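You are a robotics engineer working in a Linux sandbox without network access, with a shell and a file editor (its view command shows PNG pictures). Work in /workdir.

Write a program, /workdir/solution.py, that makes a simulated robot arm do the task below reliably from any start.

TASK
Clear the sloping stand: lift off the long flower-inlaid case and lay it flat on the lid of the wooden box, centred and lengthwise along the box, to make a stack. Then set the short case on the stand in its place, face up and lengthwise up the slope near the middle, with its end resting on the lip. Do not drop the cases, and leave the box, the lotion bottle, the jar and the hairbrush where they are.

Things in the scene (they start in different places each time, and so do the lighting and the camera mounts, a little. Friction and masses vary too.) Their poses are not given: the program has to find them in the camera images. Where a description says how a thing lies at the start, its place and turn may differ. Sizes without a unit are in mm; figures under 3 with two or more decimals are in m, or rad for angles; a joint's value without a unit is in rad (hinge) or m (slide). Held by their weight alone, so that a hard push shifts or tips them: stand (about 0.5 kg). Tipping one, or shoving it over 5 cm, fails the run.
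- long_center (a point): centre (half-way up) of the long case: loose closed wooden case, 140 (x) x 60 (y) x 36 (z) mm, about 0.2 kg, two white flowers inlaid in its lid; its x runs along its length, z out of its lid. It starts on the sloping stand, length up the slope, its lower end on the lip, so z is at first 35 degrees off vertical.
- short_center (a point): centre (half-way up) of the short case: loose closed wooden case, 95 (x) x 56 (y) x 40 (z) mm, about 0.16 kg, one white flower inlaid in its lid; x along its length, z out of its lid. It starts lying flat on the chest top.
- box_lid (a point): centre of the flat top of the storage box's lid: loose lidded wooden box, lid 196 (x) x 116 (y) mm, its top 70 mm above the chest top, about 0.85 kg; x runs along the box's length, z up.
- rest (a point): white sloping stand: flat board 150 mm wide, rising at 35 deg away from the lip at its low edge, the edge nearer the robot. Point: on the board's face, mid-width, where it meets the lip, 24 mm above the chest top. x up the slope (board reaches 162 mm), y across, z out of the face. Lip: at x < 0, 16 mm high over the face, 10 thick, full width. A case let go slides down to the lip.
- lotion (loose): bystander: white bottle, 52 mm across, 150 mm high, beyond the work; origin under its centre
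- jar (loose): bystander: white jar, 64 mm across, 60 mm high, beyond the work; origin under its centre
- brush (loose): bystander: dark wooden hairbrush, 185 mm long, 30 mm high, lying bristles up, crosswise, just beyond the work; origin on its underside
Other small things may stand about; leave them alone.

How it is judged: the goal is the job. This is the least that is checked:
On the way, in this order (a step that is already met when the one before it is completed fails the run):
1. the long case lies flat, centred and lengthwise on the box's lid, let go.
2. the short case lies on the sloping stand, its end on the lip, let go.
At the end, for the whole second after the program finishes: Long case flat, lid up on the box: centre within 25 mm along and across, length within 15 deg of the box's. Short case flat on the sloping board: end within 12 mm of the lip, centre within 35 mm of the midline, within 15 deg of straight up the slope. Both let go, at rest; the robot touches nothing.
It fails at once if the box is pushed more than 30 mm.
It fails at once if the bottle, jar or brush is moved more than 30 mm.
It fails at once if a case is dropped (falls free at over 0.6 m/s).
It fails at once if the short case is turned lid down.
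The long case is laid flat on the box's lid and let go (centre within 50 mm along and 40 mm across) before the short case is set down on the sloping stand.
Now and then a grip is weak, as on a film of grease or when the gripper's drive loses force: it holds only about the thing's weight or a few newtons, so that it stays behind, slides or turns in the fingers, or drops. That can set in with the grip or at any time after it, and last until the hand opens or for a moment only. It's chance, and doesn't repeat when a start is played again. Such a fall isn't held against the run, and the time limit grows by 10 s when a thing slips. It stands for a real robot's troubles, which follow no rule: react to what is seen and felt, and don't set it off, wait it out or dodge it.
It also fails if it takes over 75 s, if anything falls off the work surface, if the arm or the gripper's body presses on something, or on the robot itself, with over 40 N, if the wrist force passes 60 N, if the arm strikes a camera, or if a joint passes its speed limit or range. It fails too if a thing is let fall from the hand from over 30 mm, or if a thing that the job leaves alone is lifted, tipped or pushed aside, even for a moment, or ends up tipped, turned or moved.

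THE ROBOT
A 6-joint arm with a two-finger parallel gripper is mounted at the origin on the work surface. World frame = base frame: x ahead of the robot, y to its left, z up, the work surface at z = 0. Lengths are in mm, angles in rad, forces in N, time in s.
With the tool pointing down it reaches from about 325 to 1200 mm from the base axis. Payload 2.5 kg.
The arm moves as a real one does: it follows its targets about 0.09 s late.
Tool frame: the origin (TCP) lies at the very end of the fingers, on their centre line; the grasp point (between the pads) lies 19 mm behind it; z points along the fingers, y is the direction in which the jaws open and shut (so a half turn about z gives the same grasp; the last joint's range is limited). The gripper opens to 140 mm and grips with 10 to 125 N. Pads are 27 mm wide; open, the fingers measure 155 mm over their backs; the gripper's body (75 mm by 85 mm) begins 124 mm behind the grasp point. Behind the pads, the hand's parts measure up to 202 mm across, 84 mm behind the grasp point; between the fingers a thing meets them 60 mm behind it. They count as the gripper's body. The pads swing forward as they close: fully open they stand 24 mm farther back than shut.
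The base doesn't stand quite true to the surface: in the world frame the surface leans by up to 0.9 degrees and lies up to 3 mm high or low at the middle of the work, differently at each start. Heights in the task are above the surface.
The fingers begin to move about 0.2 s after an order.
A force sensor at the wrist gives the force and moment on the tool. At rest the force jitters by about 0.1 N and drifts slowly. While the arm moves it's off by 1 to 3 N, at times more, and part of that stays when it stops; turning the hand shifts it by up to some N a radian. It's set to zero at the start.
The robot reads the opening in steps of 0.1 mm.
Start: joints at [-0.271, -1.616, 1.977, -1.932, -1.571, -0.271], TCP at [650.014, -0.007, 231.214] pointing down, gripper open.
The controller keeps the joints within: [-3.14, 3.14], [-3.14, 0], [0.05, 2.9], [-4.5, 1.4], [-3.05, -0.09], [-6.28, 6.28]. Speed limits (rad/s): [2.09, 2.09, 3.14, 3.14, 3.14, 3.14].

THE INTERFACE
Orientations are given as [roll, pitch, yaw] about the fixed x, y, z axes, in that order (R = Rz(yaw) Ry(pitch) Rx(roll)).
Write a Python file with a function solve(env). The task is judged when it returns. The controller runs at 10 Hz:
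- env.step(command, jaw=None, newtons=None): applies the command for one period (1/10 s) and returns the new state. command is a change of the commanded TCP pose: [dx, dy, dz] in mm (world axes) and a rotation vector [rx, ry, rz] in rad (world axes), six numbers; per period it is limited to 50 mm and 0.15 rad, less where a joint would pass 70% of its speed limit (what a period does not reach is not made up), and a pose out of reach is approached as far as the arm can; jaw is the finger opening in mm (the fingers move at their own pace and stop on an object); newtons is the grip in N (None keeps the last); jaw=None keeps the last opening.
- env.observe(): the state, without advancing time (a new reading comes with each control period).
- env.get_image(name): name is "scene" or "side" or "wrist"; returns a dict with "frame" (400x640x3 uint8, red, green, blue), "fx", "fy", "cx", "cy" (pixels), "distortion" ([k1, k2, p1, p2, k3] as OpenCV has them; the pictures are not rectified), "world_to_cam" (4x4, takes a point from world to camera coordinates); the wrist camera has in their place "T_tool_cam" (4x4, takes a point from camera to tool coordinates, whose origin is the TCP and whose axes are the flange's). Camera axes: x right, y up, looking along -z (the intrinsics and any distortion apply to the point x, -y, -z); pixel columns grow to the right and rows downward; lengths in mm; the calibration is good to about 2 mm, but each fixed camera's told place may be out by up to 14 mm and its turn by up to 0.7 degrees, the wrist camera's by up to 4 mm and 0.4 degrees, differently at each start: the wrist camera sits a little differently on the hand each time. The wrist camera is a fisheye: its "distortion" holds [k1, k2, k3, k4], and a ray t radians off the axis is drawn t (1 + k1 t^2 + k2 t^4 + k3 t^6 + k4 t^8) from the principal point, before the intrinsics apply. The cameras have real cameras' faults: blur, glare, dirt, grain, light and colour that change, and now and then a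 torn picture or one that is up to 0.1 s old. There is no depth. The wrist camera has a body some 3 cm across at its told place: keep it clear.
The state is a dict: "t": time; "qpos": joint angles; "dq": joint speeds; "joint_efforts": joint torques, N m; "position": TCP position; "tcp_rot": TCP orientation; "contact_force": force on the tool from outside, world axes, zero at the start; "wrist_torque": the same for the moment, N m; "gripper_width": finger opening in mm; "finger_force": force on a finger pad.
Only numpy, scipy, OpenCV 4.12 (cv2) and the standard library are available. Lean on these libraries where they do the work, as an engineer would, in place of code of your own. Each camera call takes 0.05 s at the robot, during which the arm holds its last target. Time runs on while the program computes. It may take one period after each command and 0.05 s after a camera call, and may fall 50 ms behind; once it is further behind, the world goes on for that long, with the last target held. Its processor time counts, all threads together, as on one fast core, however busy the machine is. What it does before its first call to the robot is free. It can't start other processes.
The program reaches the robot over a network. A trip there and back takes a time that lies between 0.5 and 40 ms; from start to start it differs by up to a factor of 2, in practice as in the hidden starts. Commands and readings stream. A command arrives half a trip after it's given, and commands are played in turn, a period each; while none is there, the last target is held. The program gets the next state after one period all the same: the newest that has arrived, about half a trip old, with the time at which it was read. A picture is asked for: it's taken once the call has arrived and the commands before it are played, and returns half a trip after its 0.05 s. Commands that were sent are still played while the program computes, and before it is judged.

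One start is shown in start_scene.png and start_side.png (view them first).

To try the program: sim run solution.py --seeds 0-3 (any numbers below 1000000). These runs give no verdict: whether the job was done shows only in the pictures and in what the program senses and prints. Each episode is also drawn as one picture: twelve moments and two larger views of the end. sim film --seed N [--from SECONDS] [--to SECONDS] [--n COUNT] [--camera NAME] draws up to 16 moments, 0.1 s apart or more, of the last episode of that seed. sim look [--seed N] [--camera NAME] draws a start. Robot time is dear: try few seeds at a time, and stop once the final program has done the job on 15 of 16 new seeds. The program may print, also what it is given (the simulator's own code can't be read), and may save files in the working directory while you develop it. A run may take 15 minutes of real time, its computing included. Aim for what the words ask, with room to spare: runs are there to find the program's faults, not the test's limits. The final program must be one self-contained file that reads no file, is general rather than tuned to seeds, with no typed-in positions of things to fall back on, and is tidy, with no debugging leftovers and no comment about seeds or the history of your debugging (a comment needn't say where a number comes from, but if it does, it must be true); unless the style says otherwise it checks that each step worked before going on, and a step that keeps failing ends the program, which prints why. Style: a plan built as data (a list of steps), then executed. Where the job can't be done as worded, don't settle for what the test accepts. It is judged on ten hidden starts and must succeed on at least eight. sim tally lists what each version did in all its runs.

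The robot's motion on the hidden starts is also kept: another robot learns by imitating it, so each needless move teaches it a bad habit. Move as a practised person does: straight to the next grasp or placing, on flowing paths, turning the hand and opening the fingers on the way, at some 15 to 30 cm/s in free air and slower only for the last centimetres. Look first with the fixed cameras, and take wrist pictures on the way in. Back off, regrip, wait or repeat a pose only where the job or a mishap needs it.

View /workdir/start_scene.png

View /workdir/start_side.png

```bash
cd /workdir; ls -la; sim --help; sim run --help; sim look --help; sim film --help; nproc; python3 -c "import matplotlib; print('mpl')"; python3 -V
```

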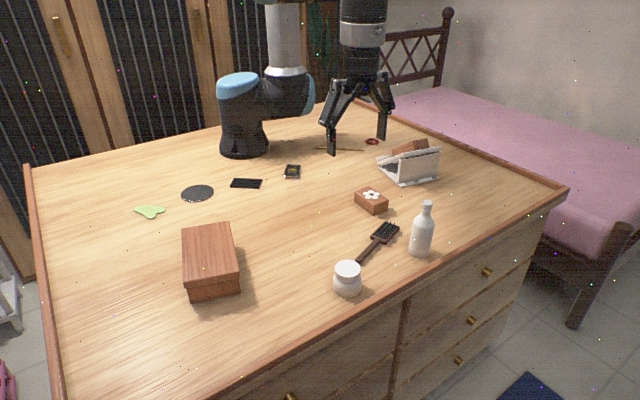

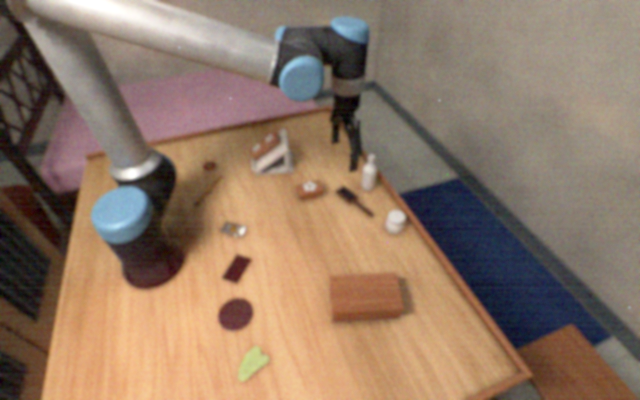

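```text
total 760
drwxr-xr-x  3 agent agent   4096 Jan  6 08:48 .
drwxr-xr-x 23 root  root    4096 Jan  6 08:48 ..
drwxr-xr-x  2 agent agent   4096 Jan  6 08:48 pics
-rw-r--r--  1 agent agent 434327 Jan  1  1970 start_scene.png
-rw-r--r--  1 agent agent 324849 Jan  1  1970 start_side.png
usage: sim [-h] {run,look,film,tally} ...

positional arguments:
  {run,look,film,tally}

options:
  -h, --help            show this help message and exit
usage: sim run [-h] [--seeds SEEDS] [--film] program

positional arguments:
  program

options:
  -h, --help     show this help message and exit
  --seeds SEEDS
  --film
usage: sim look [-h] [--seed SEED] [--camera CAMERA]

options:
  -h, --help       show this help message and exit
  --seed SEED
  --camera CAMERA
usage: sim film [-h] [--seed SEED] [--from START] [--to STOP] [--n N]
                [--camera CAMERA]

options:
  -h, --help       show this help message and exit
  --seed SEED
  --from START
  --to STOP
  --n N
  --camera CAMERA
4
Python 3.13.15
Traceback (most recent call last):
  File "<string>", line 1, in <module>
    import matplotlib; print('mpl')
    ^^^^^^^^^^^^^^^^^
ModuleNotFoundError: No module named 'matplotlib'
```

```bash
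cd /workdir; for s in 1 2 3; do sim look --seed $s; done; sim look --seed 1 --camera wrist; ls pics; sim tally; python3 -c "import cv2,scipy,numpy;print(cv2.__version__,scipy.__version__,numpy.__version__)"
```

```text
picture: /workdir/pics/look_1.png
picture: /workdir/pics/look_2.png
picture: /workdir/pics/look_3.png
picture: /workdir/pics/look_4.png
look_1.png
look_2.png
look_3.png
look_4.png
no runs yet
4.12.0 1.16.1 2.3.5
```

View /workdir/pics/look_1.png

View /workdir/pics/look_2.png

View /workdir/pics/look_3.png

View /workdir/pics/look_4.png

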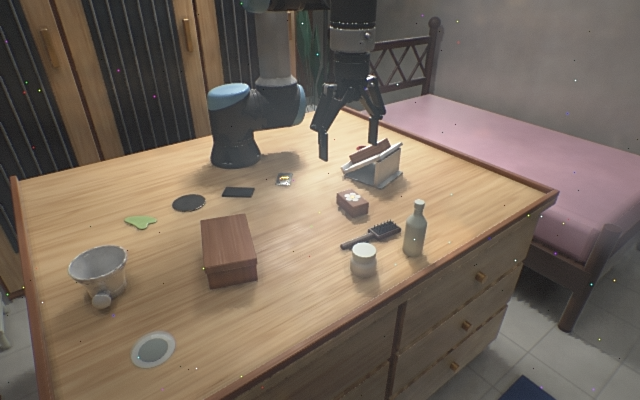

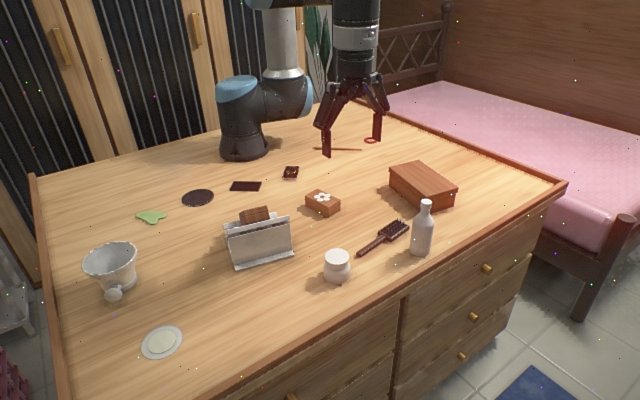

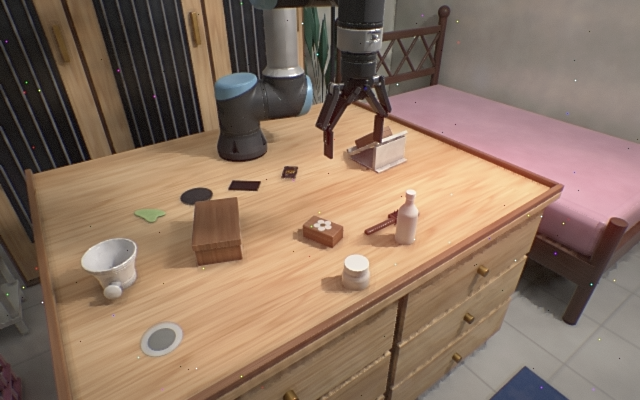

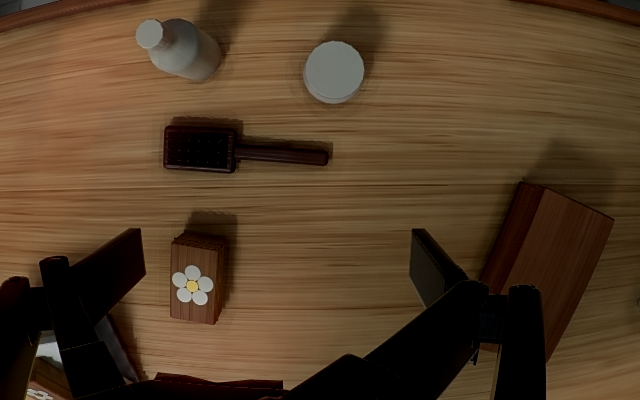

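```bash
cd /workdir; mkdir -p data dev; cat > dev/grab.py <<'E'
import pickle, time, numpy as np
def solve(env):
    s=env.observe()
    d={'s':s}
    for n in ('scene','side','wrist'):
        d[n]=[env.get_image(n) for _ in range(2)]
    np.set_printoptions(precision=3,suppress=True)
    print(s)
    for n in ('scene','side','wrist'):
        print(n,{k:v for k,v in d[n][0].items() if k!='frame'})
    pickle.dump(d,open('/workdir/data/start_%d.pkl'%(time.time()*1000),'wb'))
E
sim run dev/grab.py --seeds 0-1; ls data pics
```

```text
seed 0: ran (1.7 s)
  peaks (forces smoothed over 0.04 s; joint_speed as a share of its limit): {'wrist_N': 0.05, 'joint_speed': 0.0}
  printed:
    {'t': 0.0, 'qpos': array([-0.271, -1.616,  1.977, -1.932, -1.571, -0.271]), 'dq': array([ 0.   , -0.   , -0.001, -0.   , -0.002,  0.   ]), 'joint_efforts': array([ -0.382, -39.968, -44.738,  -4.296,  -0.029,   0.011]), 'position': array([650.01 ,  -0.008, 231.211]), 'tcp_rot': array([3.142, 0.   , 0.   ]), 'contact_force': array([0., 0., 0.]), 'wrist_torque': array([-0.   , -0.001,  0.   ]), 'finger_force': 0.0, 'gripper_width': 140.05200000000002}
    scene {'fx': 390.7, 'fy': 390.15, 'cx': 324.14, 'cy': 202.49, 'distortion': array([-0.055,  0.062, -0.001,  0.001, -0.021]), 'world_to_cam': array([[    0.589,     0.808,     0.012,  -320.813],
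           [   -0.443,     0.311,     0.841,   174.081],
           [    0.676,    -0.501,     0.541, -1491.833],
           [    0.   ,     0.   ,     0.   ,     1.   ]])}
    side {'fx': 334.0, 'fy': 334.0, 'cx': 323.2142857142857, 'cy': 206.92857142857142, 'distortion': array([-0.03,  0.  ,  0.  ,  0.  ,  0.  ]), 'world_to_cam': array([[    0.946,    -0.323,    -0.004,  -533.283],
           [    0.232,     0.671,     0.704,  -170.516],
           [   -0.225,    -0.667,     0.71 , -1075.256],
           [    0.   ,     0.   ,     0.   ,     1.   ]])}
    wrist {'fx': 419.3, 'fy': 419.0, 'cx': 319.5, 'cy': 199.5, 'distortion': array([-0.012,  0.   ,  0.   ,  0.   ]), 'T_tool_cam': array([[  -0.001,    0.979,    0.204,   68.101],
           [   1.   ,    0.001,    0.   ,   20.771],
           [  -0.   ,    0.204,   -0.979, -223.418],
           [   0.   ,    0.   ,    0.   ,    1.   ]])}
seed 1: ran (1.72 s)
  peaks (forces smoothed over 0.04 s; joint_speed as a share of its limit): {'wrist_N': 0.03, 'joint_speed': 0.0}
  printed:
    {'t': 0.0, 'qpos': array([-0.271, -1.616,  1.977, -1.932, -1.571, -0.271]), 'dq': array([-0.   ,  0.   , -0.001,  0.   , -0.   ,  0.001]), 'joint_efforts': array([ -0.209, -39.261, -44.885,  -4.313,   0.029,   0.026]), 'position': array([650.015,  -0.007, 231.212]), 'tcp_rot': array([ 3.142, -0.   , -0.   ]), 'contact_force': array([0., 0., 0.]), 'wrist_torque': array([0.009, 0.006, 0.004]), 'finger_force': 0.0, 'gripper_width': 140.05200000000002}
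    scene {'fx': 390.7, 'fy': 390.15, 'cx': 324.14, 'cy': 202.49, 'distortion': array([-0.055,  0.062, -0.001,  0.001, -0.021]), 'world_to_cam': array([[    0.603,     0.798,     0.003,  -336.249],
           [   -0.41 ,     0.306,     0.859,   172.243],
           [    0.684,    -0.52 ,     0.512, -1482.586],
           [    0.   ,     0.   ,     0.   ,     1.   ]])}
    side {'fx': 334.0, 'fy': 334.0, 'cx': 323.2142857142857, 'cy': 206.92857142857142, 'distortion': array([-0.03,  0.  ,  0.  ,  0.  ,  0.  ]), 'world_to_cam': array([[    0.936,    -0.35 ,    -0.033,  -526.884],
           [    0.277,     0.676,     0.683,  -195.69 ],
           [   -0.217,    -0.649,     0.729, -1080.559],
           [    0.   ,     0.   ,     0.   ,     1.   ]])}
    wrist {'fx': 419.3, 'fy': 419.0, 'cx': 319.5, 'cy': 199.5, 'distortion': array([-0.012,  0.   ,  0.   ,  0.   ]), 'T_tool_cam': array([[  -0.001,    0.979,    0.204,   68.101],
           [   1.   ,    0.001,    0.   ,   20.769],
           [  -0.   ,    0.204,   -0.979, -223.421],
           [   0.   ,    0.   ,    0.   ,    1.   ]])}
2 run
data:
start_1799225449152.pkl
start_1799225449517.pkl

pics:
look_1.png
look_2.png
look_3.png
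look_4.png
```

```bash
cd /workdir; rm data/*; cat > dev/grab.py <<'E'
import pickle, time, numpy as np
def solve(env):
    s=env.observe()
    d={'s':s}
    for n in ('scene','side','wrist'):
        d[n]=[env.get_image(n) for _ in range(2)]
    pickle.dump(d,open('/workdir/data/tmp.pkl','wb'))
E
for s in $(seq 0 23); do sim run dev/grab.py --seeds $s >/dev/null; mv data/tmp.pkl data/start_$s.pkl; done
cat > dev/top.py <<'E'
import pickle,numpy as np,cv2
def proj(im,P):
    T=np.diag([1,-1,-1,1.])@im['world_to_cam']
    K=np.array([[im['fx'],0,im['cx']],[0,im['fy'],im['cy']],[0,0,1]])
    return cv2.projectPoints(P.reshape(-1,3).astype(float),cv2.Rodrigues(T[:3,:3])[0],T[:3,3],K,im['distortion'])[0].reshape(P.shape[:-1]+(2,))
X,Y=np.meshgrid(np.arange(1000,250,-3.),np.arange(600,-600,-3.),indexing='ij')
P=np.stack([X,Y,X*0+20],-1)
for n in ('scene','side'):
    o=[]
    for s in range(24):
        im=pickle.load(open(f'data/start_{s}.pkl','rb'))[n][0]
        uv=proj(im,P).astype('f4')
        t=cv2.remap(im['frame'],uv,None,1)[...,::-1].copy()
        cv2.putText(t,str(s),(5,20),0,.6,(0,255,0),2)
        for x in range(300,1000,100):
            for y in range(-500,600,100): cv2.circle(t,((600-y)//3,(1000-x)//3),1,(255,0,0),-1)
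        o.append(t)
    cv2.imwrite(f'pics/top_{n}.png',np.vstack([np.hstack(o[i:i+4]) for i in range(0,24,4)]))
o=[cv2.resize(pickle.load(open(f'data/start_{s}.pkl','rb'))['wrist'][0]['frame'][...,::-1],(400,250),interpolation=cv2.INTER_AREA) for s in range(24)]
cv2.imwrite(f'pics/wr.png',np.vstack([np.hstack(o[i:i+4]) for i in range(0,24,4)]))
E
python3 dev/top.py
```

View /workdir/pics/top_scene.png

View /workdir/pics/top_side.png

View /workdir/pics/wr.png

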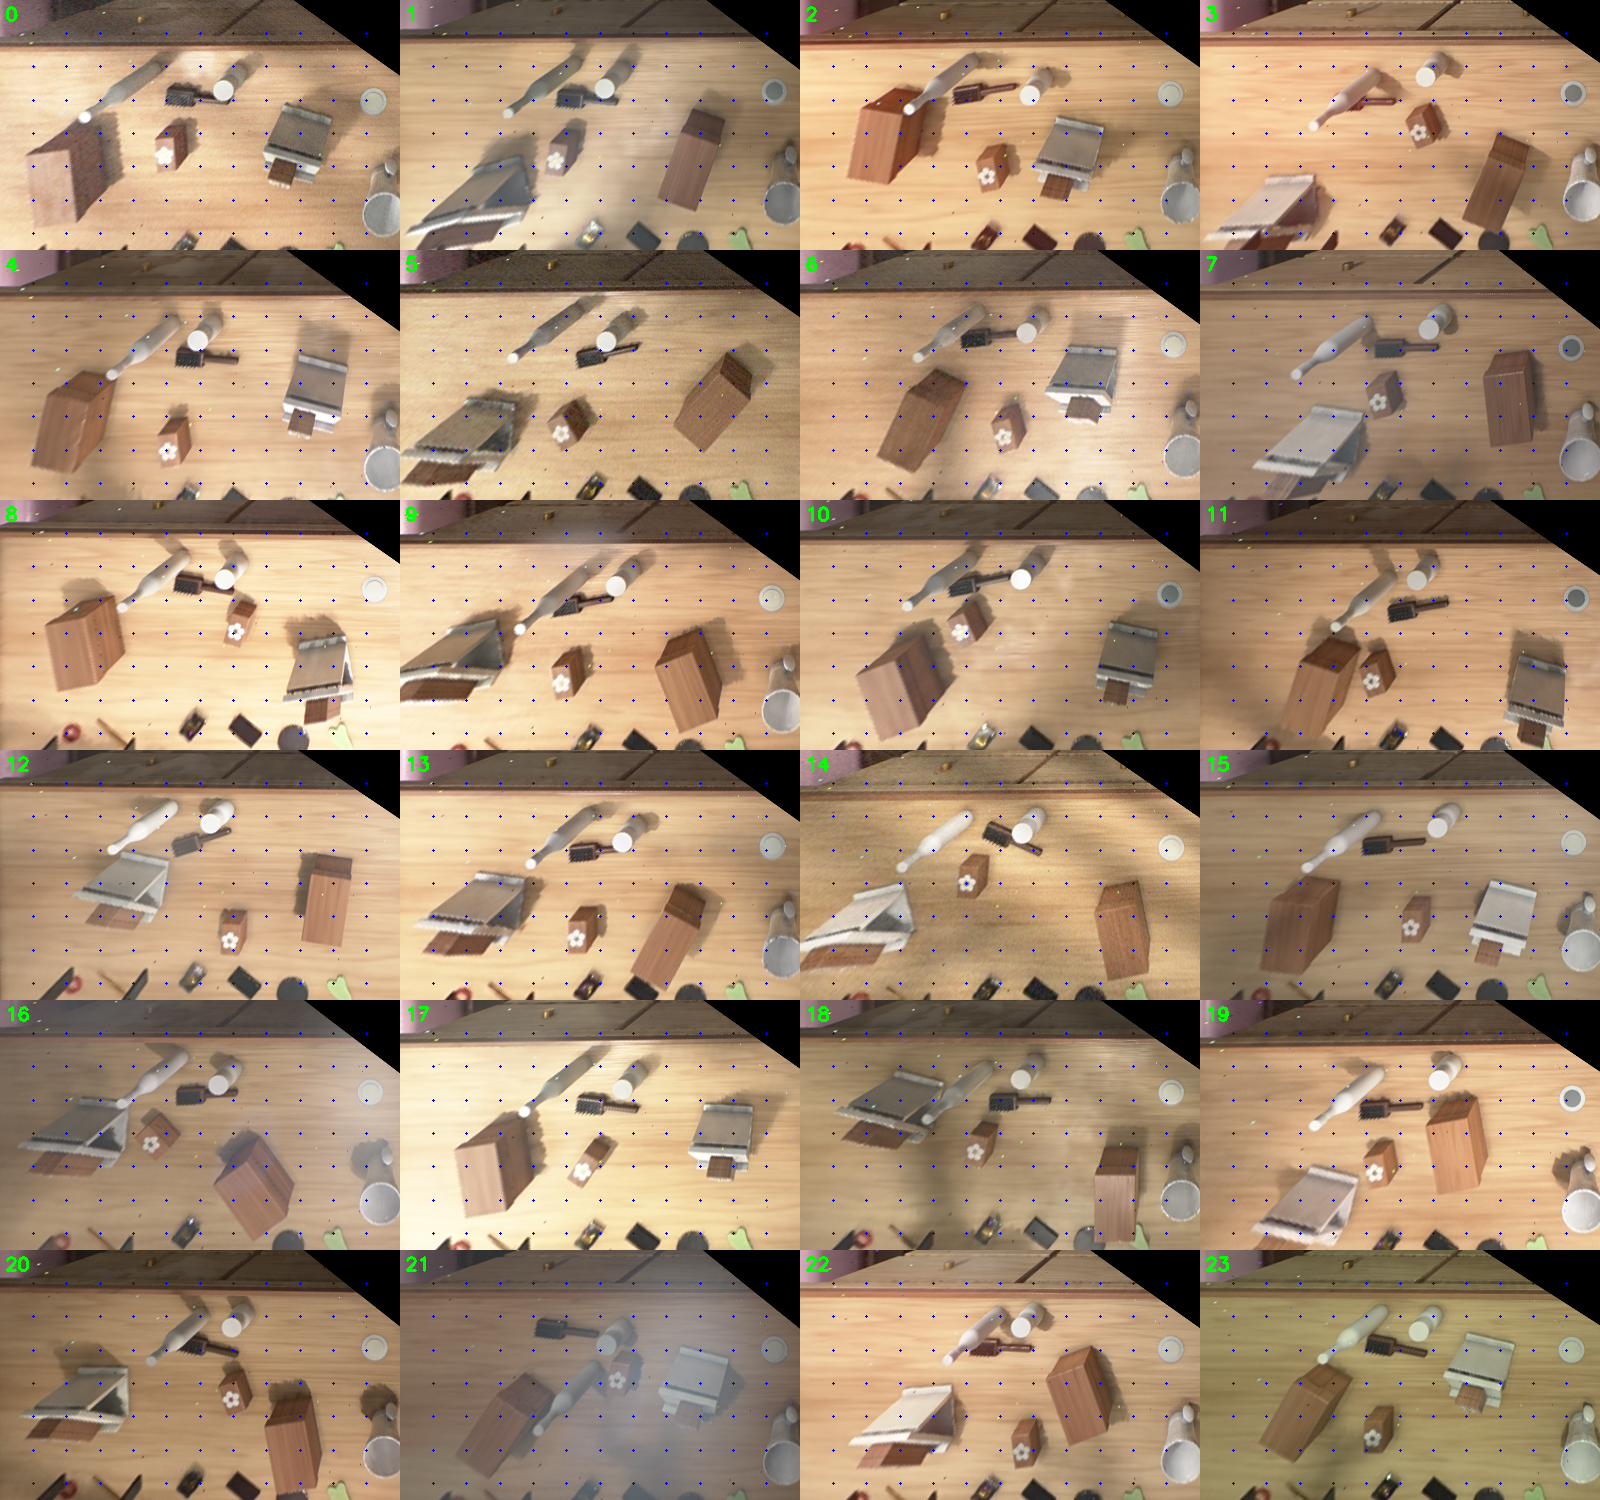

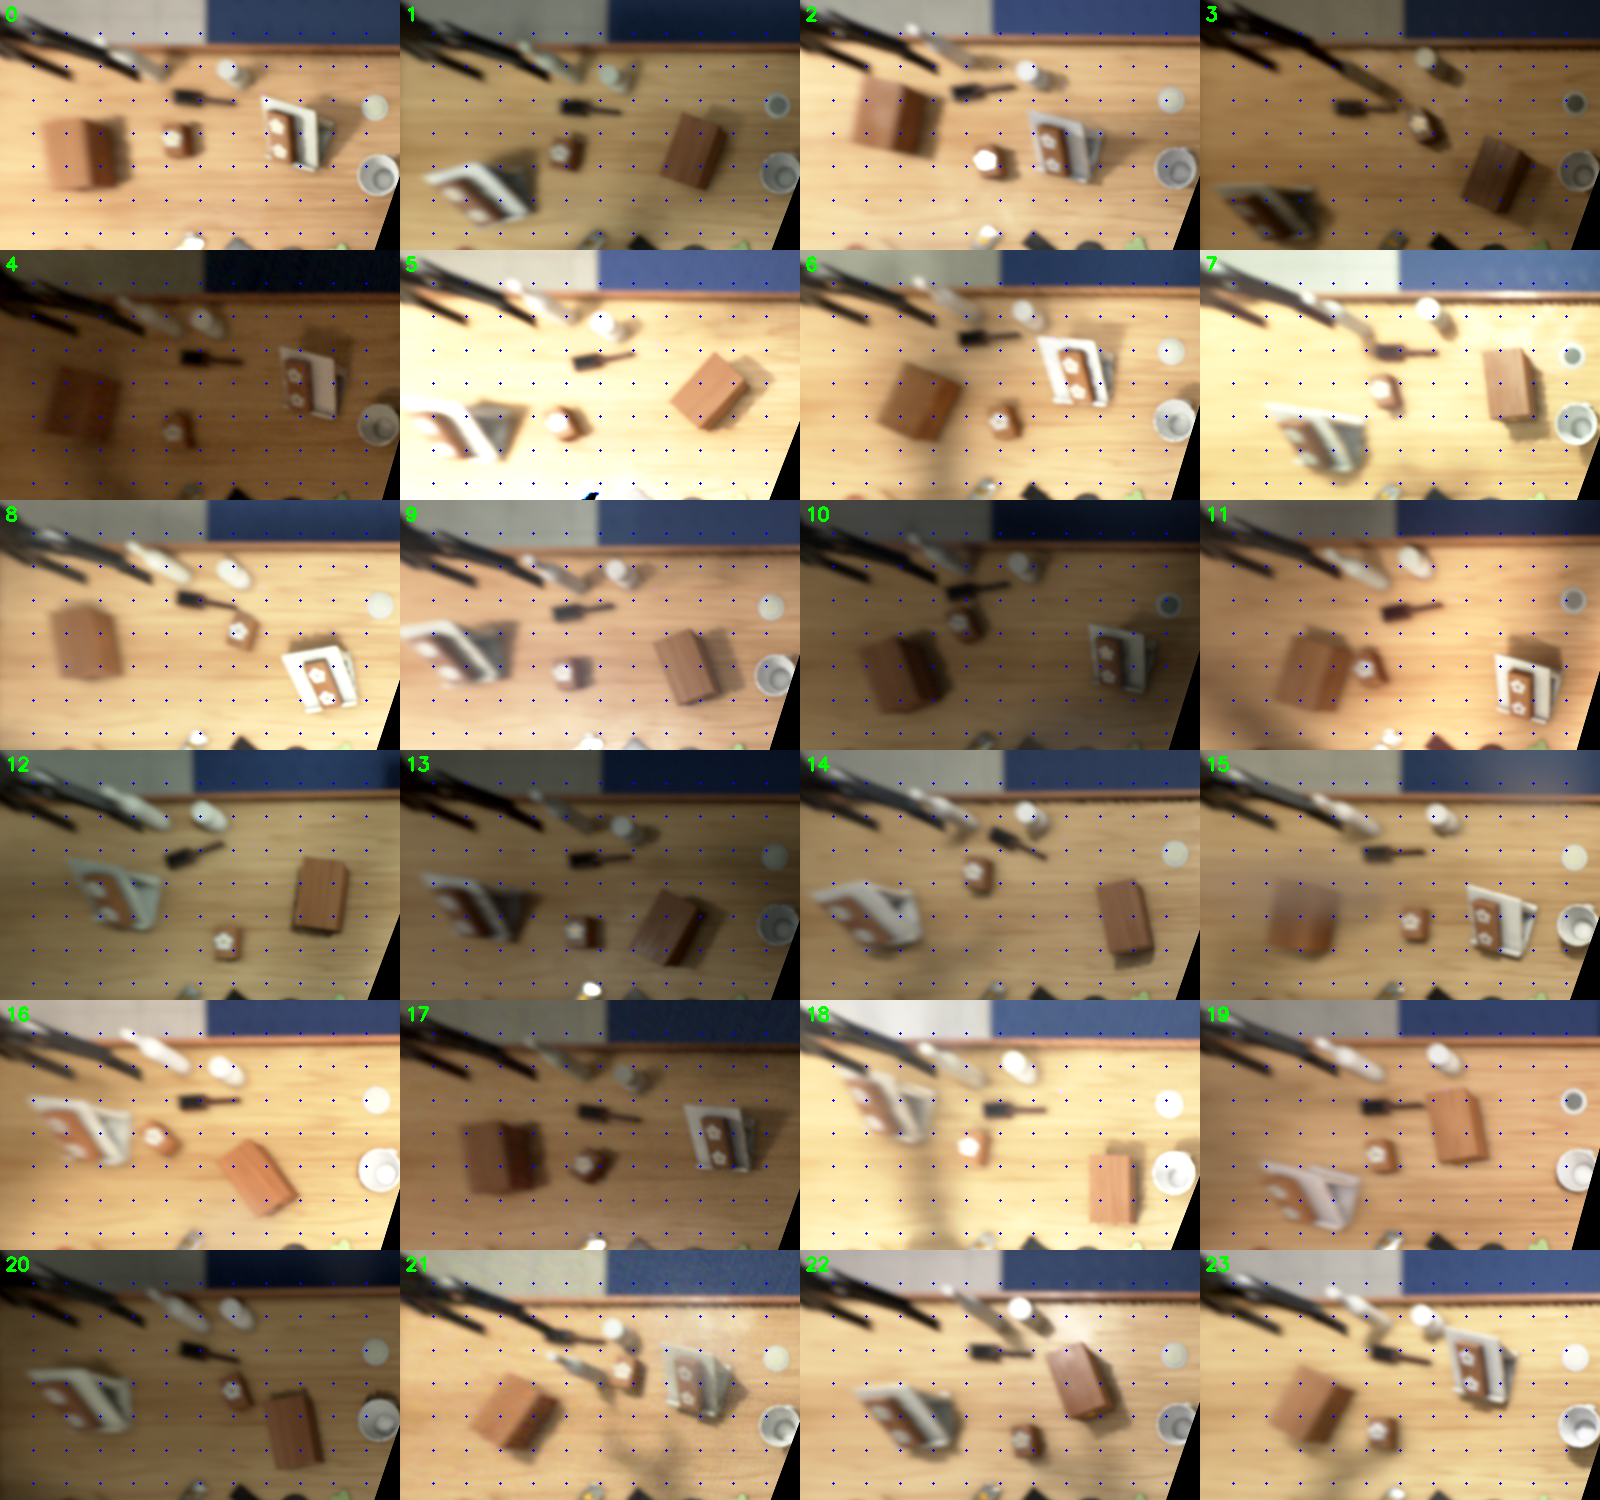

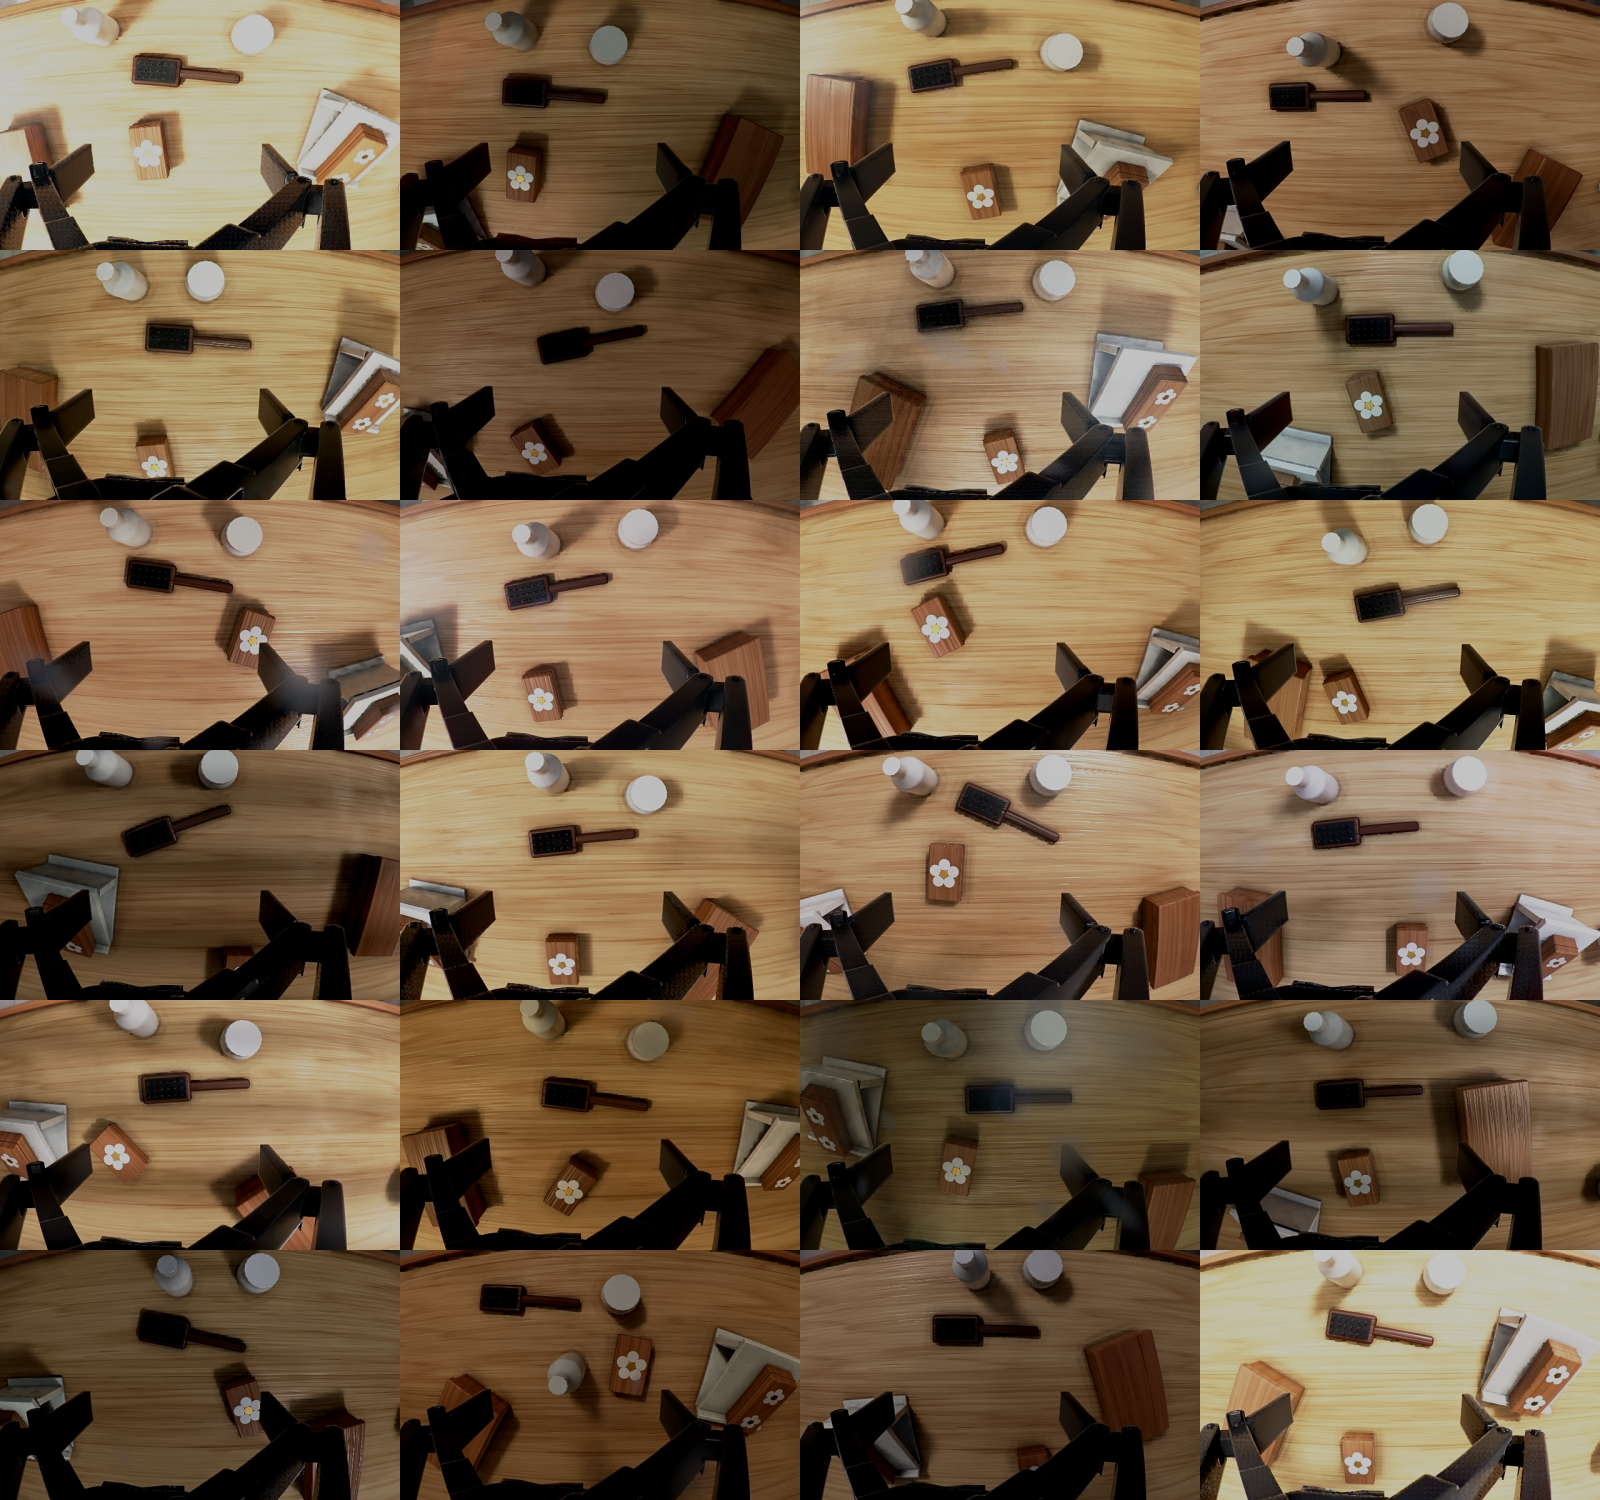

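```bash
cd /workdir; cat > dev/z.py <<'E'
import pickle,numpy as np,cv2
L=lambda s,n:pickle.load(open(f'data/start_{s}.pkl','rb'))[n][0]['frame'][...,::-1]
a=[cv2.resize(L(s,n)[y:y+160,x:x+240],None,fx=3.3,fy=3.3,interpolation=cv2.INTER_CUBIC) for s,n,x,y in [(15,'scene',180,150),(13,'scene',260,120),(23,'wrist',400,50),(12,'wrist',0,140),(8,'side',220,220),(21,'scene',220,130)]]
cv2.imwrite('pics/z.png',np.vstack([np.hstack(a[i:i+2]) for i in (0,2,4)]))
import sys; sys.path.insert(0,'dev')
from top import proj,P
from scipy import ndimage
for n in ('scene','side'):
    o=[]
    for s in range(24):
        im=pickle.load(open(f'data/start_{s}.pkl','rb'))[n][0]
        uv=proj(im,P).astype('f4')
        t=cv2.remap(cv2.GaussianBlur(cv2.medianBlur(im['frame'],3),(0,0),.8),uv,None,1)
        l=np.log(t.astype('f4')+4)
        small=l[::8,::8]
        bg=cv2.resize(np.stack([ndimage.median_filter(small[...,k],15,mode='reflect') for k in range(3)],-1),(400,250))
        d=l-bg
        f=np.stack([(d[...,2]-d[...,0])*1.5,-d[...,1]*.6,(d[...,0]-d[...,1])*3],-1)
        o.append(np.clip(f*255*1.3+40,0,255).astype('u1'))
    cv2.imwrite(f'pics/f_{n}.png',np.vstack([np.hstack(o[i:i+4]) for i in range(0,24,4)]))
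E
python3 dev/z.py
```

View /workdir/pics/z.png

View /workdir/pics/f_scene.png

View /workdir/pics/f_side.png

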